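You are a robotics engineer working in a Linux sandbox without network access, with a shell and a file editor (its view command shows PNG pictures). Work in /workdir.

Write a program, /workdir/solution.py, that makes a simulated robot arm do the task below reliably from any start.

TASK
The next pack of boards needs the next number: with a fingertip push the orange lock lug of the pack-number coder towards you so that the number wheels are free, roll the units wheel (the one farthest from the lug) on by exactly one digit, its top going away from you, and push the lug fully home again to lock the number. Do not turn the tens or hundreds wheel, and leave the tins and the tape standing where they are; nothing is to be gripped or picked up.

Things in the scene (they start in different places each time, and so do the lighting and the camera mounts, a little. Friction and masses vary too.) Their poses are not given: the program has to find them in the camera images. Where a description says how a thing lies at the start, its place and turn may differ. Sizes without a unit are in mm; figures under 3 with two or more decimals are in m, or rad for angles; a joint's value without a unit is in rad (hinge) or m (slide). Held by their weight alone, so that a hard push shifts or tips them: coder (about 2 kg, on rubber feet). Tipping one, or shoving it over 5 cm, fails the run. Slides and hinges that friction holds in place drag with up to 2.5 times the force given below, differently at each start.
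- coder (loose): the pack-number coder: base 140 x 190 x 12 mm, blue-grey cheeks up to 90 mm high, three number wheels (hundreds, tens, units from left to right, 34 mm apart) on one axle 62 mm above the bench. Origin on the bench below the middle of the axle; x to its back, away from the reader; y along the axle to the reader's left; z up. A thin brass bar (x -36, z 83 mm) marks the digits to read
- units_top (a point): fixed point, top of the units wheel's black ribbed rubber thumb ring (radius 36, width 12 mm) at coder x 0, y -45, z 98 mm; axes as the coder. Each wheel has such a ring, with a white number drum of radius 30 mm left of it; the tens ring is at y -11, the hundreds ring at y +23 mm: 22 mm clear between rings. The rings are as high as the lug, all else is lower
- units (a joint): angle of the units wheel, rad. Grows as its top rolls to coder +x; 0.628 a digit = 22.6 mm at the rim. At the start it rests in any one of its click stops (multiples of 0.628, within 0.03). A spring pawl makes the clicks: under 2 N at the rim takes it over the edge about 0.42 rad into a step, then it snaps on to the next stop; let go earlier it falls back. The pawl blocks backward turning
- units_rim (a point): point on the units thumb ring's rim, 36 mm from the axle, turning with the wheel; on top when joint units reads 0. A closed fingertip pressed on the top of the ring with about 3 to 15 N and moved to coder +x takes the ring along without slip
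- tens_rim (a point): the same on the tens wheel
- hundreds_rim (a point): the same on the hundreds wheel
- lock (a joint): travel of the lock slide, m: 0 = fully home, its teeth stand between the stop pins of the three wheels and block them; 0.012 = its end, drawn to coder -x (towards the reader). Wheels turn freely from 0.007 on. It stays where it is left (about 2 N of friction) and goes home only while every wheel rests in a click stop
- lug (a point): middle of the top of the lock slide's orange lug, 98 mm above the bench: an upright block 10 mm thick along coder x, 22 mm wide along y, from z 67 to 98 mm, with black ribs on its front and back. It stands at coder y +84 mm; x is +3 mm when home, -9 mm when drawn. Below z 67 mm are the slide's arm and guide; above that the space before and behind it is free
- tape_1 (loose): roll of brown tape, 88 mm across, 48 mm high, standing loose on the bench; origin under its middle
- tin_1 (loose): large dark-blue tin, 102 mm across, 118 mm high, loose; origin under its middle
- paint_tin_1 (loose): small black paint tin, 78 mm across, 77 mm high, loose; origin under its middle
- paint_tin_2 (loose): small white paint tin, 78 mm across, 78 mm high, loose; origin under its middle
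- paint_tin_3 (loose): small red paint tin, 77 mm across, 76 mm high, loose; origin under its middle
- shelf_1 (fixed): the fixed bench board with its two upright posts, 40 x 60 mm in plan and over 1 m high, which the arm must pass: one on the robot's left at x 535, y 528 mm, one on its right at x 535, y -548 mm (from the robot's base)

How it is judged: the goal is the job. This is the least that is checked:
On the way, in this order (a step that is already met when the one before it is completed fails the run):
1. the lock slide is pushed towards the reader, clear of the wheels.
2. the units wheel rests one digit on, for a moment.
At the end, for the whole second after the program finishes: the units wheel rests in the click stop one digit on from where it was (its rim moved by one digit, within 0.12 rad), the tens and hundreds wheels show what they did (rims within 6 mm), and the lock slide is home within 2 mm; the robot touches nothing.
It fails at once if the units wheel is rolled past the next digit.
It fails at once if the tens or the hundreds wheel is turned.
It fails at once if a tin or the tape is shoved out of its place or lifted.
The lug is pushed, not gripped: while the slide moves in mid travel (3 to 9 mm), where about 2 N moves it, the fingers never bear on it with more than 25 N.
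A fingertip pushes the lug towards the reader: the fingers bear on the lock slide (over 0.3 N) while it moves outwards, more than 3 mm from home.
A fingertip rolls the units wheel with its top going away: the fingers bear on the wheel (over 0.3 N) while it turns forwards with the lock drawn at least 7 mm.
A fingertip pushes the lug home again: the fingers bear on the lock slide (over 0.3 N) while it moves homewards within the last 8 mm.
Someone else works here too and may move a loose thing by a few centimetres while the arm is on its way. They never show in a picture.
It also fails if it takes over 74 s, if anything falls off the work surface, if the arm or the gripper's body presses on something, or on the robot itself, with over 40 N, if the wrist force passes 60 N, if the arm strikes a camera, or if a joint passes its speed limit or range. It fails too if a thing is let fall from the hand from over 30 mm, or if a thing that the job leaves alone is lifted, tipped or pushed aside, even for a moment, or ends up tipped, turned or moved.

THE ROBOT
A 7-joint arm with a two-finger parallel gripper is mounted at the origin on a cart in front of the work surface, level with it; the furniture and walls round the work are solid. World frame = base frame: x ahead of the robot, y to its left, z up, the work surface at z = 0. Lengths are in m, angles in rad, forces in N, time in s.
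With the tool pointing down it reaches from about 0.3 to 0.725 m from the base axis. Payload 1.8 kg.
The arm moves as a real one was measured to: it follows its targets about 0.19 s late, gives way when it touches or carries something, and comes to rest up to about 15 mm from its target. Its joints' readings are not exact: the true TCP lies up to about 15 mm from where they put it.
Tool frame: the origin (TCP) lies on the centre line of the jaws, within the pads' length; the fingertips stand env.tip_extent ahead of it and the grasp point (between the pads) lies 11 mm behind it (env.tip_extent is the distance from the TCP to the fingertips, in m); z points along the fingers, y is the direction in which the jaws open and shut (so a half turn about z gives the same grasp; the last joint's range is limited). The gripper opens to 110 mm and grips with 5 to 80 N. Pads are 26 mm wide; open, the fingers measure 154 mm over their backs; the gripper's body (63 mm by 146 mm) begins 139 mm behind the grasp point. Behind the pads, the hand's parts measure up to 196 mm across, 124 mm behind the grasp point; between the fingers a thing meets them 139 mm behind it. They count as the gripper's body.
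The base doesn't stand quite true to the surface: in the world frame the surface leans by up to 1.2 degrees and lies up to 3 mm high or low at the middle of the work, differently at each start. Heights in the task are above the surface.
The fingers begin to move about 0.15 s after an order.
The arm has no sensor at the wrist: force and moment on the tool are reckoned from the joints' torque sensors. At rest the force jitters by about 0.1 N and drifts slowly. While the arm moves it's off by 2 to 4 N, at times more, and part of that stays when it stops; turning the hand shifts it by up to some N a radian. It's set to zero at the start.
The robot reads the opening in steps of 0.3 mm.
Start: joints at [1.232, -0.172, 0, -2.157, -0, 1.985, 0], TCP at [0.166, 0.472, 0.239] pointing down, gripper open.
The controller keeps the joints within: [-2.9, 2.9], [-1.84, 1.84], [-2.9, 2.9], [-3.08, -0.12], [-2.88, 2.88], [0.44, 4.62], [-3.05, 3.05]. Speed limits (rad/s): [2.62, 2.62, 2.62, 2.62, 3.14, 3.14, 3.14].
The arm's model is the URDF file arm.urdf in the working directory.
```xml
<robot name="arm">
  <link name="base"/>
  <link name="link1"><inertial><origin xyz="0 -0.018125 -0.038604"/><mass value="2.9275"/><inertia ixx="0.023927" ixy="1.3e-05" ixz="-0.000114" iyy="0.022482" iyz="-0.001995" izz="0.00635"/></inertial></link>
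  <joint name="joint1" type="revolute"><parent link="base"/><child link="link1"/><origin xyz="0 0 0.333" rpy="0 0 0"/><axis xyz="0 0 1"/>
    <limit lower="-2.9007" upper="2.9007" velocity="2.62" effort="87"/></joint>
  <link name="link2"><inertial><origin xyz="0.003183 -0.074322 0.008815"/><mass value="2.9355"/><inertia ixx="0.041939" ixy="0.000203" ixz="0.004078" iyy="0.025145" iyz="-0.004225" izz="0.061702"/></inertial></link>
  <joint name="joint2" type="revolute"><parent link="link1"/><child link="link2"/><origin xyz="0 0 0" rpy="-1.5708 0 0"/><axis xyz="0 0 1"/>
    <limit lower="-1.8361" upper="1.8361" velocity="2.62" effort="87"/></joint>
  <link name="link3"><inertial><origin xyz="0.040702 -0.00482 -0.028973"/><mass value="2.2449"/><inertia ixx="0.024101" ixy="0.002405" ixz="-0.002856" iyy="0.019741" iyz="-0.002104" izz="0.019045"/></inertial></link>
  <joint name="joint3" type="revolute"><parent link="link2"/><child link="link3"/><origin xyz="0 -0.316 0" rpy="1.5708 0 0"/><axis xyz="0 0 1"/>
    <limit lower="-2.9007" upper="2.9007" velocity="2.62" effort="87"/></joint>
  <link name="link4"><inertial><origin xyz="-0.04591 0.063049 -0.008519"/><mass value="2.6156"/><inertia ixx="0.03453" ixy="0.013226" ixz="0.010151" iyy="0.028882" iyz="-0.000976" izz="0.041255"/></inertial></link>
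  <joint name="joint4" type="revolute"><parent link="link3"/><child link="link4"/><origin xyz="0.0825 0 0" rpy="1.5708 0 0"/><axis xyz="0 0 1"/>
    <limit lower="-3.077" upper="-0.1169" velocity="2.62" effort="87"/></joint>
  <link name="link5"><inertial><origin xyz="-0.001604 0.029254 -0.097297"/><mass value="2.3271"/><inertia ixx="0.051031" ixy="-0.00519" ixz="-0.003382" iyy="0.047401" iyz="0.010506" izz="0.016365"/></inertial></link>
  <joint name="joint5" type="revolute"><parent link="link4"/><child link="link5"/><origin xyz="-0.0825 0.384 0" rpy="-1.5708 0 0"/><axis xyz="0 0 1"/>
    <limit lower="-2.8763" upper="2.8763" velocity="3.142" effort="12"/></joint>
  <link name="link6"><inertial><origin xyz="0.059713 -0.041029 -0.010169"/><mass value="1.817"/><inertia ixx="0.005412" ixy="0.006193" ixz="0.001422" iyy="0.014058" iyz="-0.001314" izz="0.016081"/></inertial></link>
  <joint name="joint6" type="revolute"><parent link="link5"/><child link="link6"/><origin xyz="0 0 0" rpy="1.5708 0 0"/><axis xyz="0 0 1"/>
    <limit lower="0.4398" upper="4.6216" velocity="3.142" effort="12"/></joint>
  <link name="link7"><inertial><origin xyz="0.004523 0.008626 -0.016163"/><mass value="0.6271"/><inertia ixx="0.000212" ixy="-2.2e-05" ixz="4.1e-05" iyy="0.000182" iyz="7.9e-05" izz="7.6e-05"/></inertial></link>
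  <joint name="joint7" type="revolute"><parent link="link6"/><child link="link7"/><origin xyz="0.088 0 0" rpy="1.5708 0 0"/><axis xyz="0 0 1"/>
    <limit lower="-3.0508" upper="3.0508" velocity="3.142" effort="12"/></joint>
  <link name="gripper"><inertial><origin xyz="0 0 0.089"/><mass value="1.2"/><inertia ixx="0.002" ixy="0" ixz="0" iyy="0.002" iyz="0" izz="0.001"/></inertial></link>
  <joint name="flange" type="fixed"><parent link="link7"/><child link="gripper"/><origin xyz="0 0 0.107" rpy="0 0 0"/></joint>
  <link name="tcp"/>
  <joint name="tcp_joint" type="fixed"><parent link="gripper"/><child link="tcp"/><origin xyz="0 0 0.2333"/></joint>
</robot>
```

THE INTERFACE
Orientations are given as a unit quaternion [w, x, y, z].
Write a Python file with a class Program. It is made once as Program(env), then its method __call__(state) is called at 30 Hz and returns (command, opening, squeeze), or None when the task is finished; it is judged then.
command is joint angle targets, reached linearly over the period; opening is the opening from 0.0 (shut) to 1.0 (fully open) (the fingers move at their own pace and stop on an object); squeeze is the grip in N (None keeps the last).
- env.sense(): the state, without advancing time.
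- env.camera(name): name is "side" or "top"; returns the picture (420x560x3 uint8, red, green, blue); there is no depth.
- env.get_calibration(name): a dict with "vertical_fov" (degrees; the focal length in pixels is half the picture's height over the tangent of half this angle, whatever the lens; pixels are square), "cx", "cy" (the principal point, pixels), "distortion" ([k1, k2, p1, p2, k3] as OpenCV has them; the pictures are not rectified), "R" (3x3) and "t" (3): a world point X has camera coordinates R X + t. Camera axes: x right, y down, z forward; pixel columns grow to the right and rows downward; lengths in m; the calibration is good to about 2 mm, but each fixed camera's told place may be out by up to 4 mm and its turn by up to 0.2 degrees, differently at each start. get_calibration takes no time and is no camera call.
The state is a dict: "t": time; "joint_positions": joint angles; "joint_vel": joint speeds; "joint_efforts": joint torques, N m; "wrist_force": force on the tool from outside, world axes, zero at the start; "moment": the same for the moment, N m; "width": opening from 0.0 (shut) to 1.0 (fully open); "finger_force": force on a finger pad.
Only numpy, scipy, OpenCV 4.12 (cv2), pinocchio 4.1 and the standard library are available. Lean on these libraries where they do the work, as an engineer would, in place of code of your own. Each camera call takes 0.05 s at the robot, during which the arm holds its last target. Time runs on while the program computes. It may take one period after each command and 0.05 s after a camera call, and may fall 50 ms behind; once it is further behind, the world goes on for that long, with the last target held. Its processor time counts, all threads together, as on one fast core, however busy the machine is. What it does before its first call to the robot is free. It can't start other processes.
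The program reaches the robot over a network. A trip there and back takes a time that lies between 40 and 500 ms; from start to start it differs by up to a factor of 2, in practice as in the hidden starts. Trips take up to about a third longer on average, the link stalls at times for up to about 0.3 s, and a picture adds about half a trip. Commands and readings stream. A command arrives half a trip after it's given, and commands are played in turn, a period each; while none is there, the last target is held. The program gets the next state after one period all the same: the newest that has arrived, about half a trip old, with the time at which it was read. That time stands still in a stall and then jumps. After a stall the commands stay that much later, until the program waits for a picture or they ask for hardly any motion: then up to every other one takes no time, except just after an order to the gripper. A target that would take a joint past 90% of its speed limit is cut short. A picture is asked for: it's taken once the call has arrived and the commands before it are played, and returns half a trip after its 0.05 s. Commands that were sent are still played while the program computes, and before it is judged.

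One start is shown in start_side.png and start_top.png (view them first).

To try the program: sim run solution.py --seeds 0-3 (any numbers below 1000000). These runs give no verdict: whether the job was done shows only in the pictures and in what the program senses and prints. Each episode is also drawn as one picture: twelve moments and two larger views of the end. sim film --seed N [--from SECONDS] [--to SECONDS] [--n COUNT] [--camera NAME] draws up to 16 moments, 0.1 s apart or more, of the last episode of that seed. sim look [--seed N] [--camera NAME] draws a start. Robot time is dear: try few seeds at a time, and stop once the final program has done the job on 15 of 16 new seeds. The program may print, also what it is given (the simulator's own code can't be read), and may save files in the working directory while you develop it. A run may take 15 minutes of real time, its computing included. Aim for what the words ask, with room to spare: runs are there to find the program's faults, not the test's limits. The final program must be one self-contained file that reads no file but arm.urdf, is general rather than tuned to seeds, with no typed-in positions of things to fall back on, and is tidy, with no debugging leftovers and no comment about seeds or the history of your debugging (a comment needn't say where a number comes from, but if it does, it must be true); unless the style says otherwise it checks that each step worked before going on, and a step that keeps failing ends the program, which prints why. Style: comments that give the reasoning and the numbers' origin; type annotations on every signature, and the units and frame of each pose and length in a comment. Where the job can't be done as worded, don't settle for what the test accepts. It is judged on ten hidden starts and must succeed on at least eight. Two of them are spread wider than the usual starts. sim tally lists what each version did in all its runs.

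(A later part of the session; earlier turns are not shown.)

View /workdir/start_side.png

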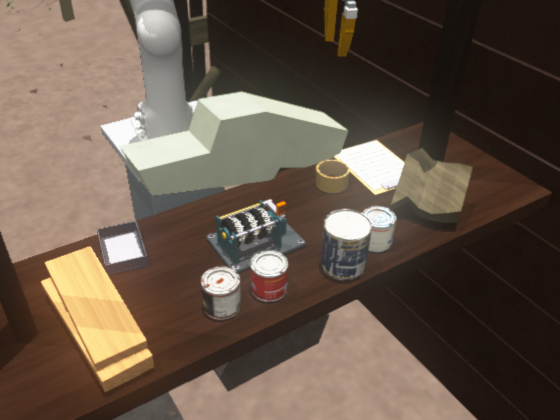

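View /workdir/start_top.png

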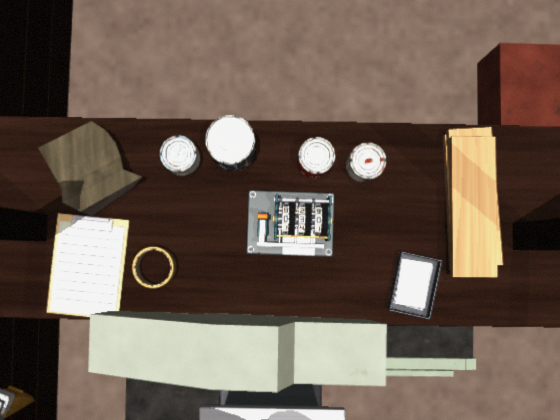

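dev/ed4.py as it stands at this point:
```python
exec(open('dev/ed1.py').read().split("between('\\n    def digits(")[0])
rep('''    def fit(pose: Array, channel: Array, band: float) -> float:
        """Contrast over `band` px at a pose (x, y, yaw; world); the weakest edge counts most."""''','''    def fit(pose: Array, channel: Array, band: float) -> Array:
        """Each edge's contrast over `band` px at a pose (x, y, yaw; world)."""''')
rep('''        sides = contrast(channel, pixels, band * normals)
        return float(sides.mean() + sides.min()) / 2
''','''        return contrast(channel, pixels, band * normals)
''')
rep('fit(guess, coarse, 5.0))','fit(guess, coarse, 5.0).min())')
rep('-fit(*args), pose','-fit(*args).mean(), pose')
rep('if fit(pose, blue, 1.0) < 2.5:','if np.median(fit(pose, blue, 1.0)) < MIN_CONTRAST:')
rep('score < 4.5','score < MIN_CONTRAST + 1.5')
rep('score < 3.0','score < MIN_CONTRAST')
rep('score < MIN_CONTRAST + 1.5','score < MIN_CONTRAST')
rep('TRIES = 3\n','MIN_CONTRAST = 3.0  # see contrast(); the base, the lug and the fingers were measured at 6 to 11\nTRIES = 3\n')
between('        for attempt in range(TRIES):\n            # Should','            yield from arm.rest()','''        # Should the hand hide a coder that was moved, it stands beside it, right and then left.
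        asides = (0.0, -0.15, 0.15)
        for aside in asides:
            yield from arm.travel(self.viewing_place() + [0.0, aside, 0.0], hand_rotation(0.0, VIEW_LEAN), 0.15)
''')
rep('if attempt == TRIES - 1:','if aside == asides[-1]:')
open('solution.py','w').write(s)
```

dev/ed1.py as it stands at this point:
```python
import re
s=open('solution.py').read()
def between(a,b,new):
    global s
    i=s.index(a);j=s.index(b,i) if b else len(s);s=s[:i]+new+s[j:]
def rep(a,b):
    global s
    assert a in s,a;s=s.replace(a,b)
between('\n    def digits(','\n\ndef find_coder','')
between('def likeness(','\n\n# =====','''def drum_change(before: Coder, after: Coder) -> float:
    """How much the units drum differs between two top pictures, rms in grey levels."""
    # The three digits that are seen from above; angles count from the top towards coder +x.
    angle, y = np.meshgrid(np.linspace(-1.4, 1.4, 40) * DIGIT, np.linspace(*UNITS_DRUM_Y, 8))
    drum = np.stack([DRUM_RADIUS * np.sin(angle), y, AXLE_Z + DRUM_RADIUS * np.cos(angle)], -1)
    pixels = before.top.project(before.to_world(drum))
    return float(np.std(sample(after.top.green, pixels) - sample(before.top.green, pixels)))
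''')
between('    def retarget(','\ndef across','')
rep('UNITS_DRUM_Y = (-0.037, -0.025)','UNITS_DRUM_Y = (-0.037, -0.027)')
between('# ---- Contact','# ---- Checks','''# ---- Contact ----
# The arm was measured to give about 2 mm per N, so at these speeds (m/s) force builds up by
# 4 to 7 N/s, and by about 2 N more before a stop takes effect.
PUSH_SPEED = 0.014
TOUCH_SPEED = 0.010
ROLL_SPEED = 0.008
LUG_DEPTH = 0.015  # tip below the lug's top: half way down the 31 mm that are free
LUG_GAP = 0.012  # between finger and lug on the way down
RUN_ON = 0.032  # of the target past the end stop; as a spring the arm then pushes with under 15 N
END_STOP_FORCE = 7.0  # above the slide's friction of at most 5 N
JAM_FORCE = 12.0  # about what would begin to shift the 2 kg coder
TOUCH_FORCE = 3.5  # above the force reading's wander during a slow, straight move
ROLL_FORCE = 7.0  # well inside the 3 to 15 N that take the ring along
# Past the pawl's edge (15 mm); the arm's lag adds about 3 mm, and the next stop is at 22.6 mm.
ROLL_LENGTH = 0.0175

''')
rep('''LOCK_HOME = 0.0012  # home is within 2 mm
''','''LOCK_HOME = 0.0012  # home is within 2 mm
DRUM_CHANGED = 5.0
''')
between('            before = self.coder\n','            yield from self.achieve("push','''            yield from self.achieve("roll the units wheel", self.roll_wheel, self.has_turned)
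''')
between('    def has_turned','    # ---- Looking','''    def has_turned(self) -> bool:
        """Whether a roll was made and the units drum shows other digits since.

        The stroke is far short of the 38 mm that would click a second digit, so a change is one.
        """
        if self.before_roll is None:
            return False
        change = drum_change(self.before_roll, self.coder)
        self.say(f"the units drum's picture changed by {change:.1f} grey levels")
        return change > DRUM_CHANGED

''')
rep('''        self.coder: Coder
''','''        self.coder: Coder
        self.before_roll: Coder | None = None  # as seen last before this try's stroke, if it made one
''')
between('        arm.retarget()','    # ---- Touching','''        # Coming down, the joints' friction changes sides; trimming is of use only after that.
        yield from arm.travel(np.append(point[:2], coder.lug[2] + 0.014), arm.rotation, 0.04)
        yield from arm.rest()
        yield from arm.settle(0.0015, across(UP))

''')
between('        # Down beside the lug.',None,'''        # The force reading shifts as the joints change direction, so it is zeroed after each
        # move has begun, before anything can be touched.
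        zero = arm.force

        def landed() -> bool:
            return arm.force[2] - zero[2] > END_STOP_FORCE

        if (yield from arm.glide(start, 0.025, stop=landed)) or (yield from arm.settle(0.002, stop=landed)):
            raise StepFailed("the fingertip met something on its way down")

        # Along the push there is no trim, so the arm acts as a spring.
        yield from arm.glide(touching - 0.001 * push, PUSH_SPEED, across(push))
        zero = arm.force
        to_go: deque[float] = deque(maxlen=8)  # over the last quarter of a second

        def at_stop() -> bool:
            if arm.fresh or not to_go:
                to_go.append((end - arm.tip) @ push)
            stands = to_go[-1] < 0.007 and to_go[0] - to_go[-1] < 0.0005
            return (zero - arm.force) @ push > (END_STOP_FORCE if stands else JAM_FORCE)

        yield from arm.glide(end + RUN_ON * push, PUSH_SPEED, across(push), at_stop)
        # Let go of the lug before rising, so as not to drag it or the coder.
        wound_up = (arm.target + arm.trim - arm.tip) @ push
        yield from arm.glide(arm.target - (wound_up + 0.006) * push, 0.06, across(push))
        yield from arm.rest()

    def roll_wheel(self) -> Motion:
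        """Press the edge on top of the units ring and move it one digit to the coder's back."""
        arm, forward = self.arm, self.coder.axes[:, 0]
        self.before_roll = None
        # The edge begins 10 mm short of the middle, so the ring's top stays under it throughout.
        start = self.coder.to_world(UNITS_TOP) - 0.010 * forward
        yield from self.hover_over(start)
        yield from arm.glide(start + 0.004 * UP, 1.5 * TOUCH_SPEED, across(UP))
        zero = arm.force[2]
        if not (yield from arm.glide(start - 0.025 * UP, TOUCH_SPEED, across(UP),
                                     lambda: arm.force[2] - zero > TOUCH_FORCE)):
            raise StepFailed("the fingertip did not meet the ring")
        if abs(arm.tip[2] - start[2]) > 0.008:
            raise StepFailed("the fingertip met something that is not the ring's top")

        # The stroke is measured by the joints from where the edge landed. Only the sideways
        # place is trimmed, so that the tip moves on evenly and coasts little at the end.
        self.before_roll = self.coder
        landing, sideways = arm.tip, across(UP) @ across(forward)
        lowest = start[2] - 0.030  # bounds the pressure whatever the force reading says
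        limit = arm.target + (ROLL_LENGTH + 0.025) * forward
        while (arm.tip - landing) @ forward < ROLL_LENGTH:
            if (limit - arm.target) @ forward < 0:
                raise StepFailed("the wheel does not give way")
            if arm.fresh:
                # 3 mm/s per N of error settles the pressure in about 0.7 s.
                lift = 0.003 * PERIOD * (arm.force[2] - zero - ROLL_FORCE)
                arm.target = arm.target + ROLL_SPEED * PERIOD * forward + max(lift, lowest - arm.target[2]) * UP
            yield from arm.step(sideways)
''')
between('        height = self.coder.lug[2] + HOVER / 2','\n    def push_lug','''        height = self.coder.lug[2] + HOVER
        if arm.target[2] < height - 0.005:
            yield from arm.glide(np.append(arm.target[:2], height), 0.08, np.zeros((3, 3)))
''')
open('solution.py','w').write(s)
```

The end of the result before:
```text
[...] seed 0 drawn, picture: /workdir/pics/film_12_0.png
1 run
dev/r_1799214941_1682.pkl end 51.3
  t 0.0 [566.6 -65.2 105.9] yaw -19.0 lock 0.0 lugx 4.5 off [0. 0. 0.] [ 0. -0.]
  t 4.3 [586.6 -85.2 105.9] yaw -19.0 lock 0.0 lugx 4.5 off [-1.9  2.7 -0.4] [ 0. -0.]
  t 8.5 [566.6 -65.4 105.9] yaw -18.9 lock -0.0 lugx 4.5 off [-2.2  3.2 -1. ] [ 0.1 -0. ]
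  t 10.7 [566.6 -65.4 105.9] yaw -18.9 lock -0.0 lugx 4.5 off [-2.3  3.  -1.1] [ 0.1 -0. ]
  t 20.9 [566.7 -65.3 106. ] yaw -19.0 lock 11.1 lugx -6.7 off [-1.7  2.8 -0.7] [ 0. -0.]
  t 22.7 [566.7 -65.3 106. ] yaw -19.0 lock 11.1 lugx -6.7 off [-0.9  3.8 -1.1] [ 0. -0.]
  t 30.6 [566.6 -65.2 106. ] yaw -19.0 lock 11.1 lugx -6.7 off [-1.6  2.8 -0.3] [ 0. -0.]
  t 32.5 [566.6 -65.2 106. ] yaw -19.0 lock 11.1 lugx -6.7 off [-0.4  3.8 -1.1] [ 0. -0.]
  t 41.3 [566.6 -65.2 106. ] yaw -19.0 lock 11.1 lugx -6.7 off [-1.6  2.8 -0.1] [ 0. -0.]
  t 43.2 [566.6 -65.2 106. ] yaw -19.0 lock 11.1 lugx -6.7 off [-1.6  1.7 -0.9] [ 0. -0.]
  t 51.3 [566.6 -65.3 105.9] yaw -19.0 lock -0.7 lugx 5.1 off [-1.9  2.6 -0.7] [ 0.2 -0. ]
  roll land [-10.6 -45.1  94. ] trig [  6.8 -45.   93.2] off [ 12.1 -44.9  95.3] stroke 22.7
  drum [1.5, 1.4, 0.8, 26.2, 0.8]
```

```bash
cd /workdir; sed -n '1,100p' solution.py; echo ...; sed -n '195,640p' solution.py; awk 'length>120' solution.py
```

```bash
cd /workdir; sim film --seed 0 --from 33 --to 40 --n 6
```

```text
"""Advance the pack-number coder by one: draw the lock, roll the units wheel, lock again.

The jaws stay shut. The fingers then form a chisel with a 26 mm edge, which is kept along the
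coder's x axis: its flat ends push the lug and its edge rolls the thumb ring.

Before and after every step the hand goes to a viewing pose, leaning back so that both cameras
see the coder and the fingertip at once. That finds the coder afresh (someone may have moved
it), shows whether the step worked, and measures the error of the joint readings against the
same cameras, so that the cameras' own calibration errors cancel.

Units are m, rad, s and N unless a comment says px. Frames:
  world  the robot's base: x ahead, y left, z up
  coder  origin on the bench under the middle of the axle: x to its back, y to the lug, z up
  tip    the tool's axes, with the origin in the middle of the chisel's edge
"""
from __future__ import annotations

from collections import deque
from collections.abc import Callable, Generator
from dataclasses import dataclass
from typing import Any

import cv2
import numpy as np
import pinocchio as pin
from scipy.ndimage import map_coordinates, maximum_filter
from scipy.optimize import minimize
from scipy.spatial import ConvexHull

Array = np.ndarray
State = dict[str, Any]
Motion = Generator[None, None, Any]  # yields once per control period
UP = np.array([0.0, 0.0, 1.0])

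# ---- The coder (coder frame), from the task's description unless said otherwise ----
LUG_HOME = np.array([0.003, 0.084, 0.098])  # middle of the lug's top with the lock home
LUG_SIZE = np.array([0.010, 0.022, 0.031])
LOCK_TRAVEL = 0.012
LUG_MIDWAY = LUG_HOME - [LOCK_TRAVEL / 2, 0.0, 0.0]
UNITS_TOP = np.array([0.0, -0.045, 0.098])
AXLE_Z = 0.062
DRUM_RADIUS = 0.030
DIGIT = 0.628  # rad
# Measured in rectified top pictures: the corners of the base's top, from front right to front
# left by the back, and the span in y of the digits on the units drum.
BASE_CORNERS = np.array([[-0.076, -0.071, 0.012], [0.064, -0.071, 0.012],
                         [0.064, 0.119, 0.012], [-0.076, 0.119, 0.012]])
UNITS_DRUM_Y = (-0.037, -0.027)

# ---- The shut fingers (tip frame) ----
EDGE_HALF = 0.013  # half the pads' width
# (height above the edge, half thickness), fitted to the fingers' outline in pictures.
FINGER_PROFILE = ((0.0, 0.0015), (0.02, 0.0126), (0.04, 0.0216), (0.06, 0.029))

# ---- Free moves (world frame) ----
# A fixed machine stands between robot and bench; triangulated, it is 0.23 high and reaches to
# x = 0.36. The tip crosses it at TRAVEL_Z and comes down for viewing only beyond VIEW_MIN_X.
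TRAVEL_Z = 0.30
VIEW_MIN_X = 0.44
VIEW_Z = 0.18  # 80 mm above the coder, 60 mm above the tallest tin
VIEW_SETBACK = 0.10  # this far short of the middle of the base, the hand leaves the coder in sight
VIEW_LEAN = 0.4  # rad; enough for the top camera to see past the wrist to the tip
HOVER = 0.035  # above the lug and the rings; keeps fingers and lug apart in the side picture

# ---- Servo ----
PERIOD = 1 / 30
LAG_PERIODS = 9  # the arm's 0.19 s plus a trip over the network of about 0.1 s
TRIM_P = 0.5  # these two gains stay stable with the trip at its longest
TRIM_I = 2.2  # 1/s
TRIM_MAX = 0.018  # a little over the 15 mm by which the arm may stop short

# ---- Contact ----
# The arm was measured to give about 2 mm per N, so at these speeds (m/s) force builds up by
# 4 to 7 N/s, and by about 2 N more before a stop takes effect.
PUSH_SPEED = 0.014
TOUCH_SPEED = 0.010
ROLL_SPEED = 0.008
LUG_DEPTH = 0.015  # tip below the lug's top: half way down the 31 mm that are free
LUG_GAP = 0.012  # between finger and lug on the way down
# The coder was seen to slide at about 7 N on the lug, little above the slide's friction of up to
# 5 N. So the end stop is told by the tip standing still, and the force limits are the fallback.
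STANDING = 0.003  # the target goes this far on (1.5 N) and the tip does not follow
OVERRUN = 0.003  # with the tip this far past the stop's place, the coder itself is sliding
RUN_ON = 0.032  # of the target past the stop, at most: about 15 N
END_STOP_FORCE = 6.0  # above the slide's friction
JAM_FORCE = 10.0  # twice the slide's friction
TOUCH_FORCE = 3.5  # above the force reading's wander during a slow, straight move
ROLL_FORCE = 7.0  # well inside the 3 to 15 N that take the ring along
# Past the pawl's edge (15 mm); the arm's lag adds about 3 mm, and the next stop is at 22.6 mm.
ROLL_LENGTH = 0.0175

# ---- Checks ----
LOCK_FREE = 0.009  # the wheels are free from 7 mm on
LOCK_HOME = 0.0008  # home is within 2 mm; readings count from the start, which may be 1 mm out
DRUM_CHANGED = 5.0  # grey levels; measured: under 2 with the scene still, over 15 for a new digit
MIN_CONTRAST = 3.0  # see contrast(); the base, the lug and the fingers were measured at 6 to 11
TRIES = 3
LAST_START = 59.0  # s; a try and its check take about 12 s, and 74 s are allowed


...
    best, score = np.zeros(2), 0.0
    for offsets in (np.arange(-reach, reach + 1.0), np.linspace(-0.8, 0.8, 17)):
        shifts = best + np.stack(np.meshgrid(offsets, offsets), -1).reshape(-1, 2)
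        scores = contrast(smooth, points + shifts[:, None], normals)
        best, score = shifts[scores.argmax()], float(scores.max())
    return best, score


def find_lug(view: View, top: Array, axes: Array, reach: int) -> Array:
    """Pixel of the middle of the lug's top, expected at `top` with the coder's `axes` (world)."""
    box = np.array([[x, y, z] for x in (-0.5, 0.5) for y in (-0.5, 0.5) for z in (-1, 0)]) * LUG_SIZE
    shift, score = match_outline(view.red - view.blue, *edge_points(view.project(top + box @ axes.T)), reach)
    if score < MIN_CONTRAST:
        raise StepFailed("the lug is not to be seen where it should be")
    return view.project(top) + shift


def find_tip(view: View, tip: Array, axes: Array, reach: int) -> Array:
    """Pixel of the fingertip, expected at `tip` with the tool's `axes` (world)."""
    wedge = np.array([[x * EDGE_HALF, y * half, -height] for height, half in FINGER_PROFILE
                      for x in (-1, 1) for y in (-1, 1)])
    # The model ends part way up the fingers; that cut is no edge in the picture.
    outline = edge_points(view.project(tip + wedge @ axes.T), skip=wedge[:, 2] == wedge[:, 2].min())
    # Positive for the amber fingers, about zero or less for the bench and for anything grey.
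    shift, score = match_outline(view.green - 1.5 * view.blue, *outline, reach)
    if score < MIN_CONTRAST:
        raise StepFailed("the fingertip is not to be seen where it should be")
    return view.project(tip) + shift


def find_base(top: View) -> tuple[Array, Array]:
    """The coder's origin and axes (world), from its grey base on the dark bench."""
    blue = cv2.GaussianBlur(top.blue, (0, 0), 0.6)  # the brown bench has hardly any blue
    coarse = cv2.GaussianBlur(top.blue, (0, 0), 1.5)
    # The right, back and left edges only: the drawn slide or the fingers may hide the front one.
    rim = np.linspace(BASE_CORNERS[:-1], BASE_CORNERS[1:], 44, axis=1)[:, 2:-2]

    def fit(pose: Array, channel: Array, band: float) -> Array:
        """Each edge's contrast over `band` px at a pose (x, y, yaw; world)."""
        pixels = top.project(np.append(pose[:2], 0.0) + rim @ turn_about_z(pose[2]).T)
        tangents = pixels[:, -1:] - pixels[:, :1]
        normals = tangents[..., ::-1] * [-1, 1] / np.linalg.norm(tangents, axis=-1, keepdims=True)
        return contrast(channel, pixels, band * normals)

    # The most orange spots of the lug's size (5 x 11 px) are tried as the lug, at every turn
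    # at which the coder still faces the robot.
    orange = 2 * top.red - top.green - top.blue
    spots = cv2.GaussianBlur(orange, (0, 0), 2.0) - cv2.GaussianBlur(orange, (0, 0), 5.0)
    peaks = np.argwhere(spots == maximum_filter(spots, 15))
    peaks = peaks[np.argsort(-spots[tuple(peaks.T)])[:10], ::-1].astype(float)
    guesses = [np.append((top.at_height(peak, LUG_HOME[2]) - turn_about_z(yaw) @ LUG_MIDWAY)[:2], yaw)
               for peak in peaks for yaw in np.radians(np.arange(-72, 73, 4))]
    pose = max(guesses, key=lambda guess: fit(guess, coarse, 5.0).min())
    for channel, band in ((coarse, 3.0), (blue, 1.0)):
        simplex = pose + np.vstack([np.zeros(3), np.diag([0.001, 0.001, 0.01]) * band])
        pose = minimize(lambda *args: -fit(*args).mean(), pose, (channel, band), "Nelder-Mead",
                        options={"initial_simplex": simplex, "xatol": 1e-4, "fatol": 1e-2}).x
    if np.median(fit(pose, blue, 1.0)) < MIN_CONTRAST:
        raise StepFailed("the coder's base is not to be seen in the top picture")
    return np.append(pose[:2], 0.0), turn_about_z(pose[2])


@dataclass
class Coder:
    """The coder as one pair of pictures shows it."""

    lug: Array  # middle of the lug's top, world
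    axes: Array  # the coder's axes in the world
    lug_x: float  # the lug's x on the base, coder frame
    lock: float  # the slide's travel from home
    side_bias: Array  # px; where the side camera shows the lug, less where it should
    top: View

    @property
    def yaw(self) -> float:
        """Turn about the world's z, rad."""
        return float(np.arctan2(self.axes[1, 0], self.axes[0, 0]))

    def to_world(self, point: Array) -> Array:
        """World place of a point in the coder frame.

        It is reckoned from the lug, which is as high as the rings, so that the bench's lean
        shifts neither sideways.
        """
        return self.lug + (point - LUG_HOME + [self.lock, 0, 0]) @ self.axes.T


def find_coder(top: View, side: View, home_x: float | None) -> Coder:
    """Locate the coder. `home_x` is an earlier `lug_x` with the lock home; None: it is home."""
    origin, axes = find_base(top)
    top_pixel = find_lug(top, origin + axes @ LUG_MIDWAY, axes, 6)
    rough = top.at_height(top_pixel, LUG_HOME[2])
    side_pixel = find_lug(side, rough, axes, 8)
    # The lug is put on the top camera's line of sight, so only the side camera needs a bias.
    lug = triangulate([top, side], [top_pixel, side_pixel])
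    lug += top.miss(top_pixel, lug)
    lug_x = float((rough - origin) @ axes[:, 0])
    lock = 0.0 if home_x is None else home_x - lug_x
    return Coder(lug, axes, lug_x, lock, side_pixel - side.project(lug), top)


def drum_change(before: Coder, after: Coder) -> float:
    """How much the units drum differs between two top pictures, rms in grey levels."""
    # The three digits that are seen from above; angles count from the top towards coder +x.
    angle, y = np.meshgrid(np.linspace(-1.4, 1.4, 40) * DIGIT, np.linspace(*UNITS_DRUM_Y, 8))
    drum = np.stack([DRUM_RADIUS * np.sin(angle), y, AXLE_Z + DRUM_RADIUS * np.cos(angle)], -1)
    pixels = before.top.project(before.to_world(drum))
    return float(np.std(sample(after.top.green, pixels) - sample(before.top.green, pixels)))


# ========================================== Arm ==========================================


class Arm:
    """Cartesian servo for the fingertip. Places are world points as the cameras see them.

    Joint friction leaves the arm some mm off its targets, so slow moves add a PI trim worked
    out from the joint readings. `offset` takes those readings to the true tip.
    """

    def __init__(self, tip_extent: float) -> None:
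        self.model = pin.buildModelFromUrdf("arm.urdf")
        tcp = self.model.frames[self.model.getFrameId("tcp")]
        placement = tcp.placement * pin.SE3(np.eye(3), tip_extent * UP)
        self.frame = self.model.addFrame(pin.Frame("tip", tcp.parentJoint, placement, pin.FrameType.OP_FRAME))
        self.data = self.model.createData()
        self.offset = np.zeros(3)  # world
        self.trim = np.zeros(3)  # world
        self.last_error: Array | None = None
        self.state: State = {}
        self.fresh = True  # false while the link stalls and the readings stand still

    def start(self, state: State) -> None:
        """Hold the pose that the arm is in."""
        self.state = state
        self.command = np.array(state["joint_positions"], float)
        self.target, self.rotation = self.pose(state)
        self.history = deque([self.target], maxlen=LAG_PERIODS)

    def update(self, state: State) -> None:
        """Take in this period's readings."""
        self.fresh = state["t"] > self.state["t"]
        self.state = state

    def pose(self, state: State) -> tuple[Array, Array]:
        """Tip and tool axes (world) for a state's joint readings."""
        pin.framesForwardKinematics(self.model, self.data, np.asarray(state["joint_positions"], float))
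        placement = self.data.oMf[self.frame]
        return placement.translation + self.offset, placement.rotation.copy()

    @property
    def tip(self) -> Array:
        """Where the tip is, world."""
        return self.pose(self.state)[0]

    @property
    def force(self) -> Array:
        """Force on the tool, world; only its changes over short moves can be trusted."""
        return np.asarray(self.state["wrist_force"], float)

    def correct(self, error: Array) -> None:
        """Take in that the tip was seen `error` (world) from where it was thought to be."""
        self.offset = self.offset + error
        self.target = self.target + error
        self.history = deque((point + error for point in self.history), maxlen=LAG_PERIODS)

    def solve(self, tip: Array, rotation: Array) -> Array:
        """Joint angles for a tip pose (world), by Newton steps from the last command."""
        joints = self.command.copy()
        for _ in range(3):
            jacobian = pin.computeFrameJacobian(self.model, self.data, joints, self.frame, pin.LOCAL_WORLD_ALIGNED)
            place, axes = self.pose({"joint_positions": joints})
            # The spare freedom goes to holding joint 3 at zero, which keeps the elbow up.
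            error = np.concatenate([tip - place, pin.log3(rotation @ axes.T), [-joints[2]]])
            joints += np.linalg.solve(np.vstack([jacobian, np.eye(7)[2]]), error)
        return np.clip(joints, self.model.lowerPositionLimit + 0.02, self.model.upperPositionLimit - 0.02)

    def step(self, trimmed: Array | None) -> Motion:
        """Send the target for one period. `trimmed` (3x3) projects on the directions to trim."""
        if trimmed is None:
            self.last_error = None
        elif self.fresh:
            error = self.history[0] - self.tip
            change = 0.0 if self.last_error is None else error - self.last_error
            self.trim += trimmed @ (TRIM_I * PERIOD * error + TRIM_P * change)
            self.trim = np.clip(self.trim, -TRIM_MAX, TRIM_MAX)
            self.last_error = error
        self.history.append(self.target)
        self.command = self.solve(self.target + self.trim, self.rotation)
        yield

    def travel(self, goal: Array, rotation: Array, speed: float = 0.25) -> Motion:
        """Smooth straight move in free space to a tip pose (world), at a mean `speed` in m/s."""
        start, first_rotation, first_trim = self.target, self.rotation, self.trim
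        turn = pin.log3(rotation @ first_rotation.T)
        duration = max(0.5, np.linalg.norm(goal - start) / speed, np.linalg.norm(turn) / 0.7)
        for phase in np.linspace(0, 1, round(duration / PERIOD) + 1)[1:]:
            share = phase * phase * (3 - 2 * phase)
            self.target = start + share * (goal - start)
            self.rotation = pin.exp3(share * turn) @ first_rotation
            self.trim = (1 - share) * first_trim
            yield from self.step(None)

    def rest(self) -> Motion:
        """Hold the command until the arm has caught up with it and stands, at most for 1.5 s."""
        for count in range(45):
            if count >= LAG_PERIODS and self.fresh and np.abs(self.state["joint_vel"]).max() < 0.015:
                return
            yield from self.step(None)

    def glide(self, goal: Array, speed: float, trimmed: Array = np.eye(3),
              stop: Callable[[], bool] = lambda: False) -> Motion:
        """Slow trimmed move to `goal` (world) at `speed` m/s; returns whether `stop` ended it."""
        while (distance := np.linalg.norm(goal - self.target)) > 1e-6:
            if stop():
                return True
            if self.fresh:  # don't go on blindly through a stall
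                self.target = self.target + (goal - self.target) * min(1.0, speed * PERIOD / distance)
            yield from self.step(trimmed)
        return False

    def settle(self, tolerance: float, trimmed: Array = np.eye(3),
               stop: Callable[[], bool] = lambda: False) -> Motion:
        """Trim until the tip is within `tolerance` of the target, at most for 2 s.

        Returns whether `stop` ended it.
        """
        for _ in range(60):
            if stop():
                return True
            if np.linalg.norm(trimmed @ (self.target - self.tip)) < tolerance:
                break
            yield from self.step(trimmed)
        return False


def across(direction: Array) -> Array:
    """Projection (3x3) on the plane square to a unit vector."""
    return np.eye(3) - np.outer(direction, direction)


# ========================================== Job ==========================================


class Program:
    """The job as one generator that is advanced once per control period."""

    def __init__(self, env: Any) -> None:
        self.env = env
        self.calibration = {name: env.get_calibration(name) for name in ("top", "side")}
        self.arm = Arm(env.tip_extent)
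        self.home_x: float | None = None  # the lug's x on the base with the lock home
        self.coder: Coder
        self.before_roll: Coder | None = None  # as seen last before this try's stroke, if it made one
        self.job = self.run()

    def __call__(self, state: State) -> tuple[Array, float, float] | None:
        if self.arm.state:
            self.arm.update(state)
        else:
            self.arm.start(state)
        try:
            next(self.job)
        except StopIteration:
            return None
        return self.arm.command, 0.0, 20.0  # shut firmly enough for the fingers to act as one

    def say(self, message: str) -> None:
        """Print a line of the report."""
        print(f"{self.arm.state['t']:5.1f} s  {message}")

    def run(self) -> Motion:
        """The three steps in order; ends early, clear of the coder, if one keeps failing."""
        try:
            yield from self.approach()
            yield from self.achieve("draw the lock", lambda: self.push_lug(LOCK_TRAVEL),
                                    lambda: self.coder.lock > LOCK_FREE)
            yield from self.achieve("roll the units wheel", self.roll_wheel, self.has_turned)
            yield from self.achieve("push the lock home", lambda: self.push_lug(0.0),
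                                    lambda: self.coder.lock < LOCK_HOME)
        except StepFailed as failure:
            self.say(f"giving up: {failure}")

    def achieve(self, name: str, action: Callable[[], Motion], worked: Callable[[], bool]) -> Motion:
        """Try an action until the pictures from the viewing pose show that it worked."""
        for _ in range(TRIES):
            if self.arm.state["t"] > LAST_START:
                raise StepFailed(f"no time is left to {name}")
            try:
                yield from action()
            except StepFailed as failure:
                self.say(f"{name}: {failure}")
            yield from self.rise()
            yield from self.inspect()
            done = worked()
            self.say(f"{name}: {'done' if done else 'not done'}, lock at {self.coder.lock * 1e3:.1f} mm")
            if done:
                return
        raise StepFailed(f"could not {name} in {TRIES} tries")

    def has_turned(self) -> bool:
        """Whether a roll was made and the units drum shows other digits since.

        The stroke is far short of the 38 mm that would click a second digit, so a change is one.
        """
        if self.before_roll is None:
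            return False
        change = drum_change(self.before_roll, self.coder)
        self.say(f"the units drum's picture changed by {change:.1f} grey levels")
        return change > DRUM_CHANGED

    # ---- Looking ----

    def look(self, name: str) -> tuple[View, Array, Array]:
        """A picture, and the tip's place and axes (world) by the joints when it was taken."""
        image = self.env.camera(name)
        return View(image, self.calibration[name]), *self.arm.pose(self.env.sense())

    def viewing_place(self) -> Array:
        """Where the tip stands for viewing, world."""
        x, y, _ = self.coder.to_world(BASE_CORNERS.mean(axis=0))  # between lug and units drum
        return np.array([max(x - VIEW_SETBACK, VIEW_MIN_X), y, VIEW_Z])

    def approach(self) -> Motion:
        """Find the coder from the start pose and come over to it."""
        arm = self.arm
        for tries_left in reversed(range(TRIES)):
            try:
                self.coder = find_coder(self.look("top")[0], self.look("side")[0], None)
                break
            except StepFailed:
                if not tries_left:
                    raise
        yield from arm.travel(np.append(arm.target[:2], TRAVEL_Z), arm.rotation)
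        yield from arm.travel(np.append(self.viewing_place()[:2], TRAVEL_Z), hand_rotation(0.0, VIEW_LEAN))
        yield from self.inspect()
        self.home_x = self.coder.lug_x

    def inspect(self) -> Motion:
        """From the viewing pose, locate the coder and measure the joint readings' error."""
        arm = self.arm
        # Should the hand hide a coder that was moved, it stands beside it, right and then left.
        asides = (0.0, -0.15, 0.15)
        for aside in asides:
            yield from arm.travel(self.viewing_place() + [0.0, aside, 0.0], hand_rotation(0.0, VIEW_LEAN), 0.15)
            yield from arm.rest()
            (top, *top_tip), (side, *side_tip) = self.look("top"), self.look("side")
            try:
                self.coder = find_coder(top, side, self.home_x)
                # 15 mm in the joint readings and 9 mm in a camera come to 12 px.
                pixels = [find_tip(top, *top_tip, 12), find_tip(side, *side_tip, 12) - self.coder.side_bias]
            except StepFailed:
                if aside == asides[-1]:
                    raise
                continue
            arm.correct(triangulate([top, side], pixels) - side_tip[0])
            return

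    def hover_over(self, point: Array) -> Motion:
        """Stand upright over a point (world) and check the aim with the side camera."""
        arm, coder = self.arm, self.coder
        yield from arm.travel(np.append(point[:2], coder.lug[2] + HOVER), hand_rotation(coder.yaw), 0.12)
        yield from arm.rest()
        side, tip, axes = self.look("side")
        lug_pixel = find_lug(side, coder.lug, coder.axes, 8) - coder.side_bias
        if np.linalg.norm(side.miss(lug_pixel, coder.lug)) > 0.003:
            raise StepFailed("the coder has been moved")
        # The joint readings' error changes a little as the hand stands up.
        arm.correct(side.miss(find_tip(side, tip, axes, 5) - coder.side_bias, tip))
        # Coming down, the joints' friction changes sides; trimming is of use only after that.
        yield from arm.travel(np.append(point[:2], coder.lug[2] + 0.014), arm.rotation, 0.04)
        yield from arm.rest()
        yield from arm.settle(0.0015, across(UP))

    # ---- Touching ----

    def rise(self) -> Motion:
        """Go straight up to hovering height, if the tip is below it."""
        arm = self.arm
        height = self.coder.lug[2] + HOVER
        if arm.target[2] < height - 0.005:
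            yield from arm.glide(np.append(arm.target[:2], height), 0.08, np.zeros((3, 3)))

    def push_lug(self, lock: float) -> Motion:
        """Push the slide against the end stop at travel `lock` with the fingers' flat end."""
        arm, coder = self.arm, self.coder
        push = coder.axes[:, 0] * (-1.0 if lock > 0 else 1.0)  # unit vector, world
        touching = coder.lug - LUG_DEPTH * UP - (LUG_SIZE[0] / 2 + EDGE_HALF) * push  # tip, world
        start = touching - LUG_GAP * push
        end = touching + abs(lock - coder.lock) * push
        yield from self.hover_over(start)

        # The force reading shifts as the joints change direction, so it is zeroed after each
        # move has begun, before anything can be touched.
        zero = arm.force

        def landed() -> bool:
            return arm.force[2] - zero[2] > END_STOP_FORCE

        if (yield from arm.glide(start, 0.025, stop=landed)) or (yield from arm.settle(0.002, stop=landed)):
            raise StepFailed("the fingertip met something on its way down")

        # Along the push there is no trim, so the arm acts as a spring.
        yield from arm.glide(touching - 0.001 * push, PUSH_SPEED, across(push))
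        zero = arm.force
        # After a full stroke, standing still near the end shows the stop. On a short one it
        # might be the slide's friction, so there the force has to rule that out.
        least = -np.inf if (end - touching) @ push > LOCK_FREE else END_STOP_FORCE
        moved_tip, moved_target = arm.tip, arm.history[0]  # both when the tip last advanced

        def at_stop() -> bool:
            nonlocal moved_tip, moved_target
            if (arm.tip - moved_tip) @ push > 0.0005:
                moved_tip, moved_target = arm.tip, arm.history[0]
            to_go = (end - arm.tip) @ push
            stands = (arm.history[0] - moved_target) @ push > STANDING and to_go < 0.006
            return to_go < -OVERRUN or (zero - arm.force) @ push > (least if stands else JAM_FORCE)

        yield from arm.glide(end + RUN_ON * push, PUSH_SPEED, across(push), at_stop)
        # Let go of the lug before rising, so as not to drag it or the coder.
        wound_up = (arm.target + arm.trim - arm.tip) @ push
        yield from arm.glide(arm.target - (wound_up + LUG_GAP) * push, 0.08, across(push))
        yield from arm.rest()

    def roll_wheel(self) -> Motion:
        """Press the edge on top of the units ring and move it one digit to the coder's back."""
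        arm, forward = self.arm, self.coder.axes[:, 0]
        self.before_roll = None
        # The edge begins 10 mm short of the middle, so the ring's top stays under it throughout.
        start = self.coder.to_world(UNITS_TOP) - 0.010 * forward
        yield from self.hover_over(start)
        yield from arm.glide(start + 0.004 * UP, 1.5 * TOUCH_SPEED, across(UP))
        zero = arm.force[2]
        if not (yield from arm.glide(start - 0.025 * UP, TOUCH_SPEED, across(UP),
                                     lambda: arm.force[2] - zero > TOUCH_FORCE)):
            raise StepFailed("the fingertip did not meet the ring")
        if abs(arm.tip[2] - start[2]) > 0.010:
            raise StepFailed("the fingertip met something that is not the ring's top")

        # The stroke is measured by the joints from where the edge landed. Only the sideways
        # place is trimmed, so that the tip moves on evenly and coasts little at the end.
        self.before_roll = self.coder
        landing, sideways = arm.tip, across(UP) @ across(forward)
        lowest = start[2] - 0.030  # bounds the pressure whatever the force reading says
        limit = arm.target + (ROLL_LENGTH + 0.025) * forward
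        while (arm.tip - landing) @ forward < ROLL_LENGTH:
```

```text
picture: /workdir/pics/part_0_0.png
```

View /workdir/pics/part_0_0.png

```bash
cd /workdir; cat > dev/ed5.py <<'E'
exec(open('dev/ed1.py').read().split("between('\\n    def digits(")[0])
rep('TRIM_P = 0.5  # these two gains stay stable with the trip at its longest','TRIM_P = 0.5  # by calculation these two gains are stable up to 0.7 s of delay in the loop')
rep('DRUM_CHANGED = 5.0  # grey levels; measured: under 2 with the scene still, over 15 for a new digit','''# Grey levels; a still scene was measured at under 2, a new digit at over 15. The bar is set low
# because rolling a second time by mistake could not be undone.
DRUM_CHANGED = 4.0''')
rep('# see contrast(); the base, the lug and the fingers were measured at 6 to 11','# see contrast(); about half the least measured on base, lug and fingers')
open('solution.py','w').write(s)
E
python3 dev/ed5.py; sim run solution.py --seeds 100-107
```

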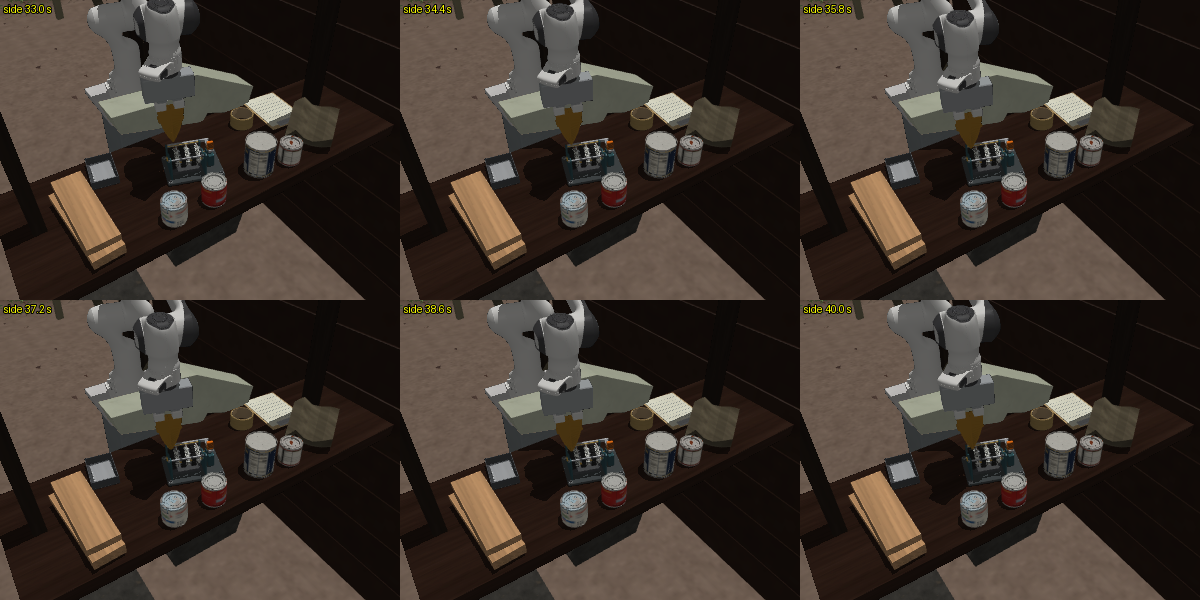

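```text
seed 100: ran (39.12 s, 0.34 s of it while the program computed)
  peaks (forces smoothed over 0.04 s; joint_speed as a share of its limit): {'wrist_N': 9.36, 'joint_speed': 0.48}
  printed:
     15.7 s  draw the lock: done, lock at 10.9 mm
     27.0 s  the units drum's picture changed by 28.4 grey levels
     27.0 s  roll the units wheel: done, lock at 10.9 mm
     37.4 s  push the lock home: done, lock at -0.8 mm
seed 101: ran (39.82 s, 0.37 s of it while the program computed)
  peaks (forces smoothed over 0.04 s; joint_speed as a share of its limit): {'wrist_N': 6.44, 'joint_speed': 0.48}
  printed:
     16.9 s  draw the lock: done, lock at 10.9 mm
     27.4 s  the units drum's picture changed by 28.2 grey levels
     27.4 s  roll the units wheel: done, lock at 10.9 mm
     38.2 s  push the lock home: done, lock at -0.8 mm
seed 102: ran (40.89 s, 0.37 s of it while the program computed)
  peaks (forces smoothed over 0.04 s; joint_speed as a share of its limit): {'wrist_N': 9.11, 'joint_speed': 0.47}
  printed:
     17.1 s  draw the lock: done, lock at 11.9 mm
     28.0 s  the units drum's picture changed by 14.9 grey levels
     28.0 s  roll the units wheel: done, lock at 12.0 mm
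     39.2 s  push the lock home: done, lock at 0.2 mm
seed 103: ran (40.25 s, 0.36 s of it while the program computed)
  peaks (forces smoothed over 0.04 s; joint_speed as a share of its limit): {'wrist_N': 8.73, 'joint_speed': 0.47}
  printed:
     16.6 s  draw the lock: done, lock at 11.8 mm
     27.6 s  the units drum's picture changed by 28.0 grey levels
     27.6 s  roll the units wheel: done, lock at 11.6 mm
     38.6 s  push the lock home: done, lock at -0.6 mm
seed 104: ran (40.18 s, 0.35 s of it while the program computed)
  peaks (forces smoothed over 0.04 s; joint_speed as a share of its limit): {'wrist_N': 7.5, 'joint_speed': 0.48}
  printed:
     17.1 s  draw the lock: done, lock at 11.8 mm
     27.7 s  the units drum's picture changed by 13.1 grey levels
     27.7 s  roll the units wheel: done, lock at 11.8 mm
     38.6 s  push the lock home: done, lock at -0.1 mm
seed 105: ran (38.96 s, 0.33 s of it while the program computed)
  peaks (forces smoothed over 0.04 s; joint_speed as a share of its limit): {'wrist_N': 8.64, 'joint_speed': 0.48}
  printed:
     15.6 s  draw the lock: done, lock at 11.4 mm
     26.9 s  the units drum's picture changed by 24.8 grey levels
     26.9 s  roll the units wheel: done, lock at 11.5 mm
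     37.3 s  push the lock home: done, lock at -0.6 mm
seed 106: ran (37.75 s, 0.38 s of it while the program computed)
  peaks (forces smoothed over 0.04 s; joint_speed as a share of its limit): {'wrist_N': 10.67, 'joint_speed': 0.48}
  printed:
     14.8 s  draw the lock: done, lock at 11.6 mm
     25.8 s  the units drum's picture changed by 29.7 grey levels
     25.8 s  roll the units wheel: done, lock at 11.6 mm
     36.1 s  push the lock home: done, lock at -0.4 mm
seed 107: ran (38.93 s, 0.36 s of it while the program computed)
  peaks (forces smoothed over 0.04 s; joint_speed as a share of its limit): {'wrist_N': 7.27, 'joint_speed': 0.5}
  printed:
     16.3 s  draw the lock: done, lock at 11.0 mm
     26.9 s  the units drum's picture changed by 19.0 grey levels
     26.9 s  roll the units wheel: done, lock at 11.0 mm
     37.3 s  push the lock home: done, lock at -0.6 mm
seed 100 drawn, picture: /workdir/pics/film_20_100.png
seed 101 drawn, picture: /workdir/pics/film_20_101.png
seed 102 drawn, picture: /workdir/pics/film_20_102.png
seed 103 drawn, picture: /workdir/pics/film_20_103.png
seed 104 drawn, picture: /workdir/pics/film_20_104.png
seed 105 drawn, picture: /workdir/pics/film_20_105.png
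seed 106 drawn, picture: /workdir/pics/film_20_106.png
seed 107 drawn, picture: /workdir/pics/film_20_107.png
8 run
```

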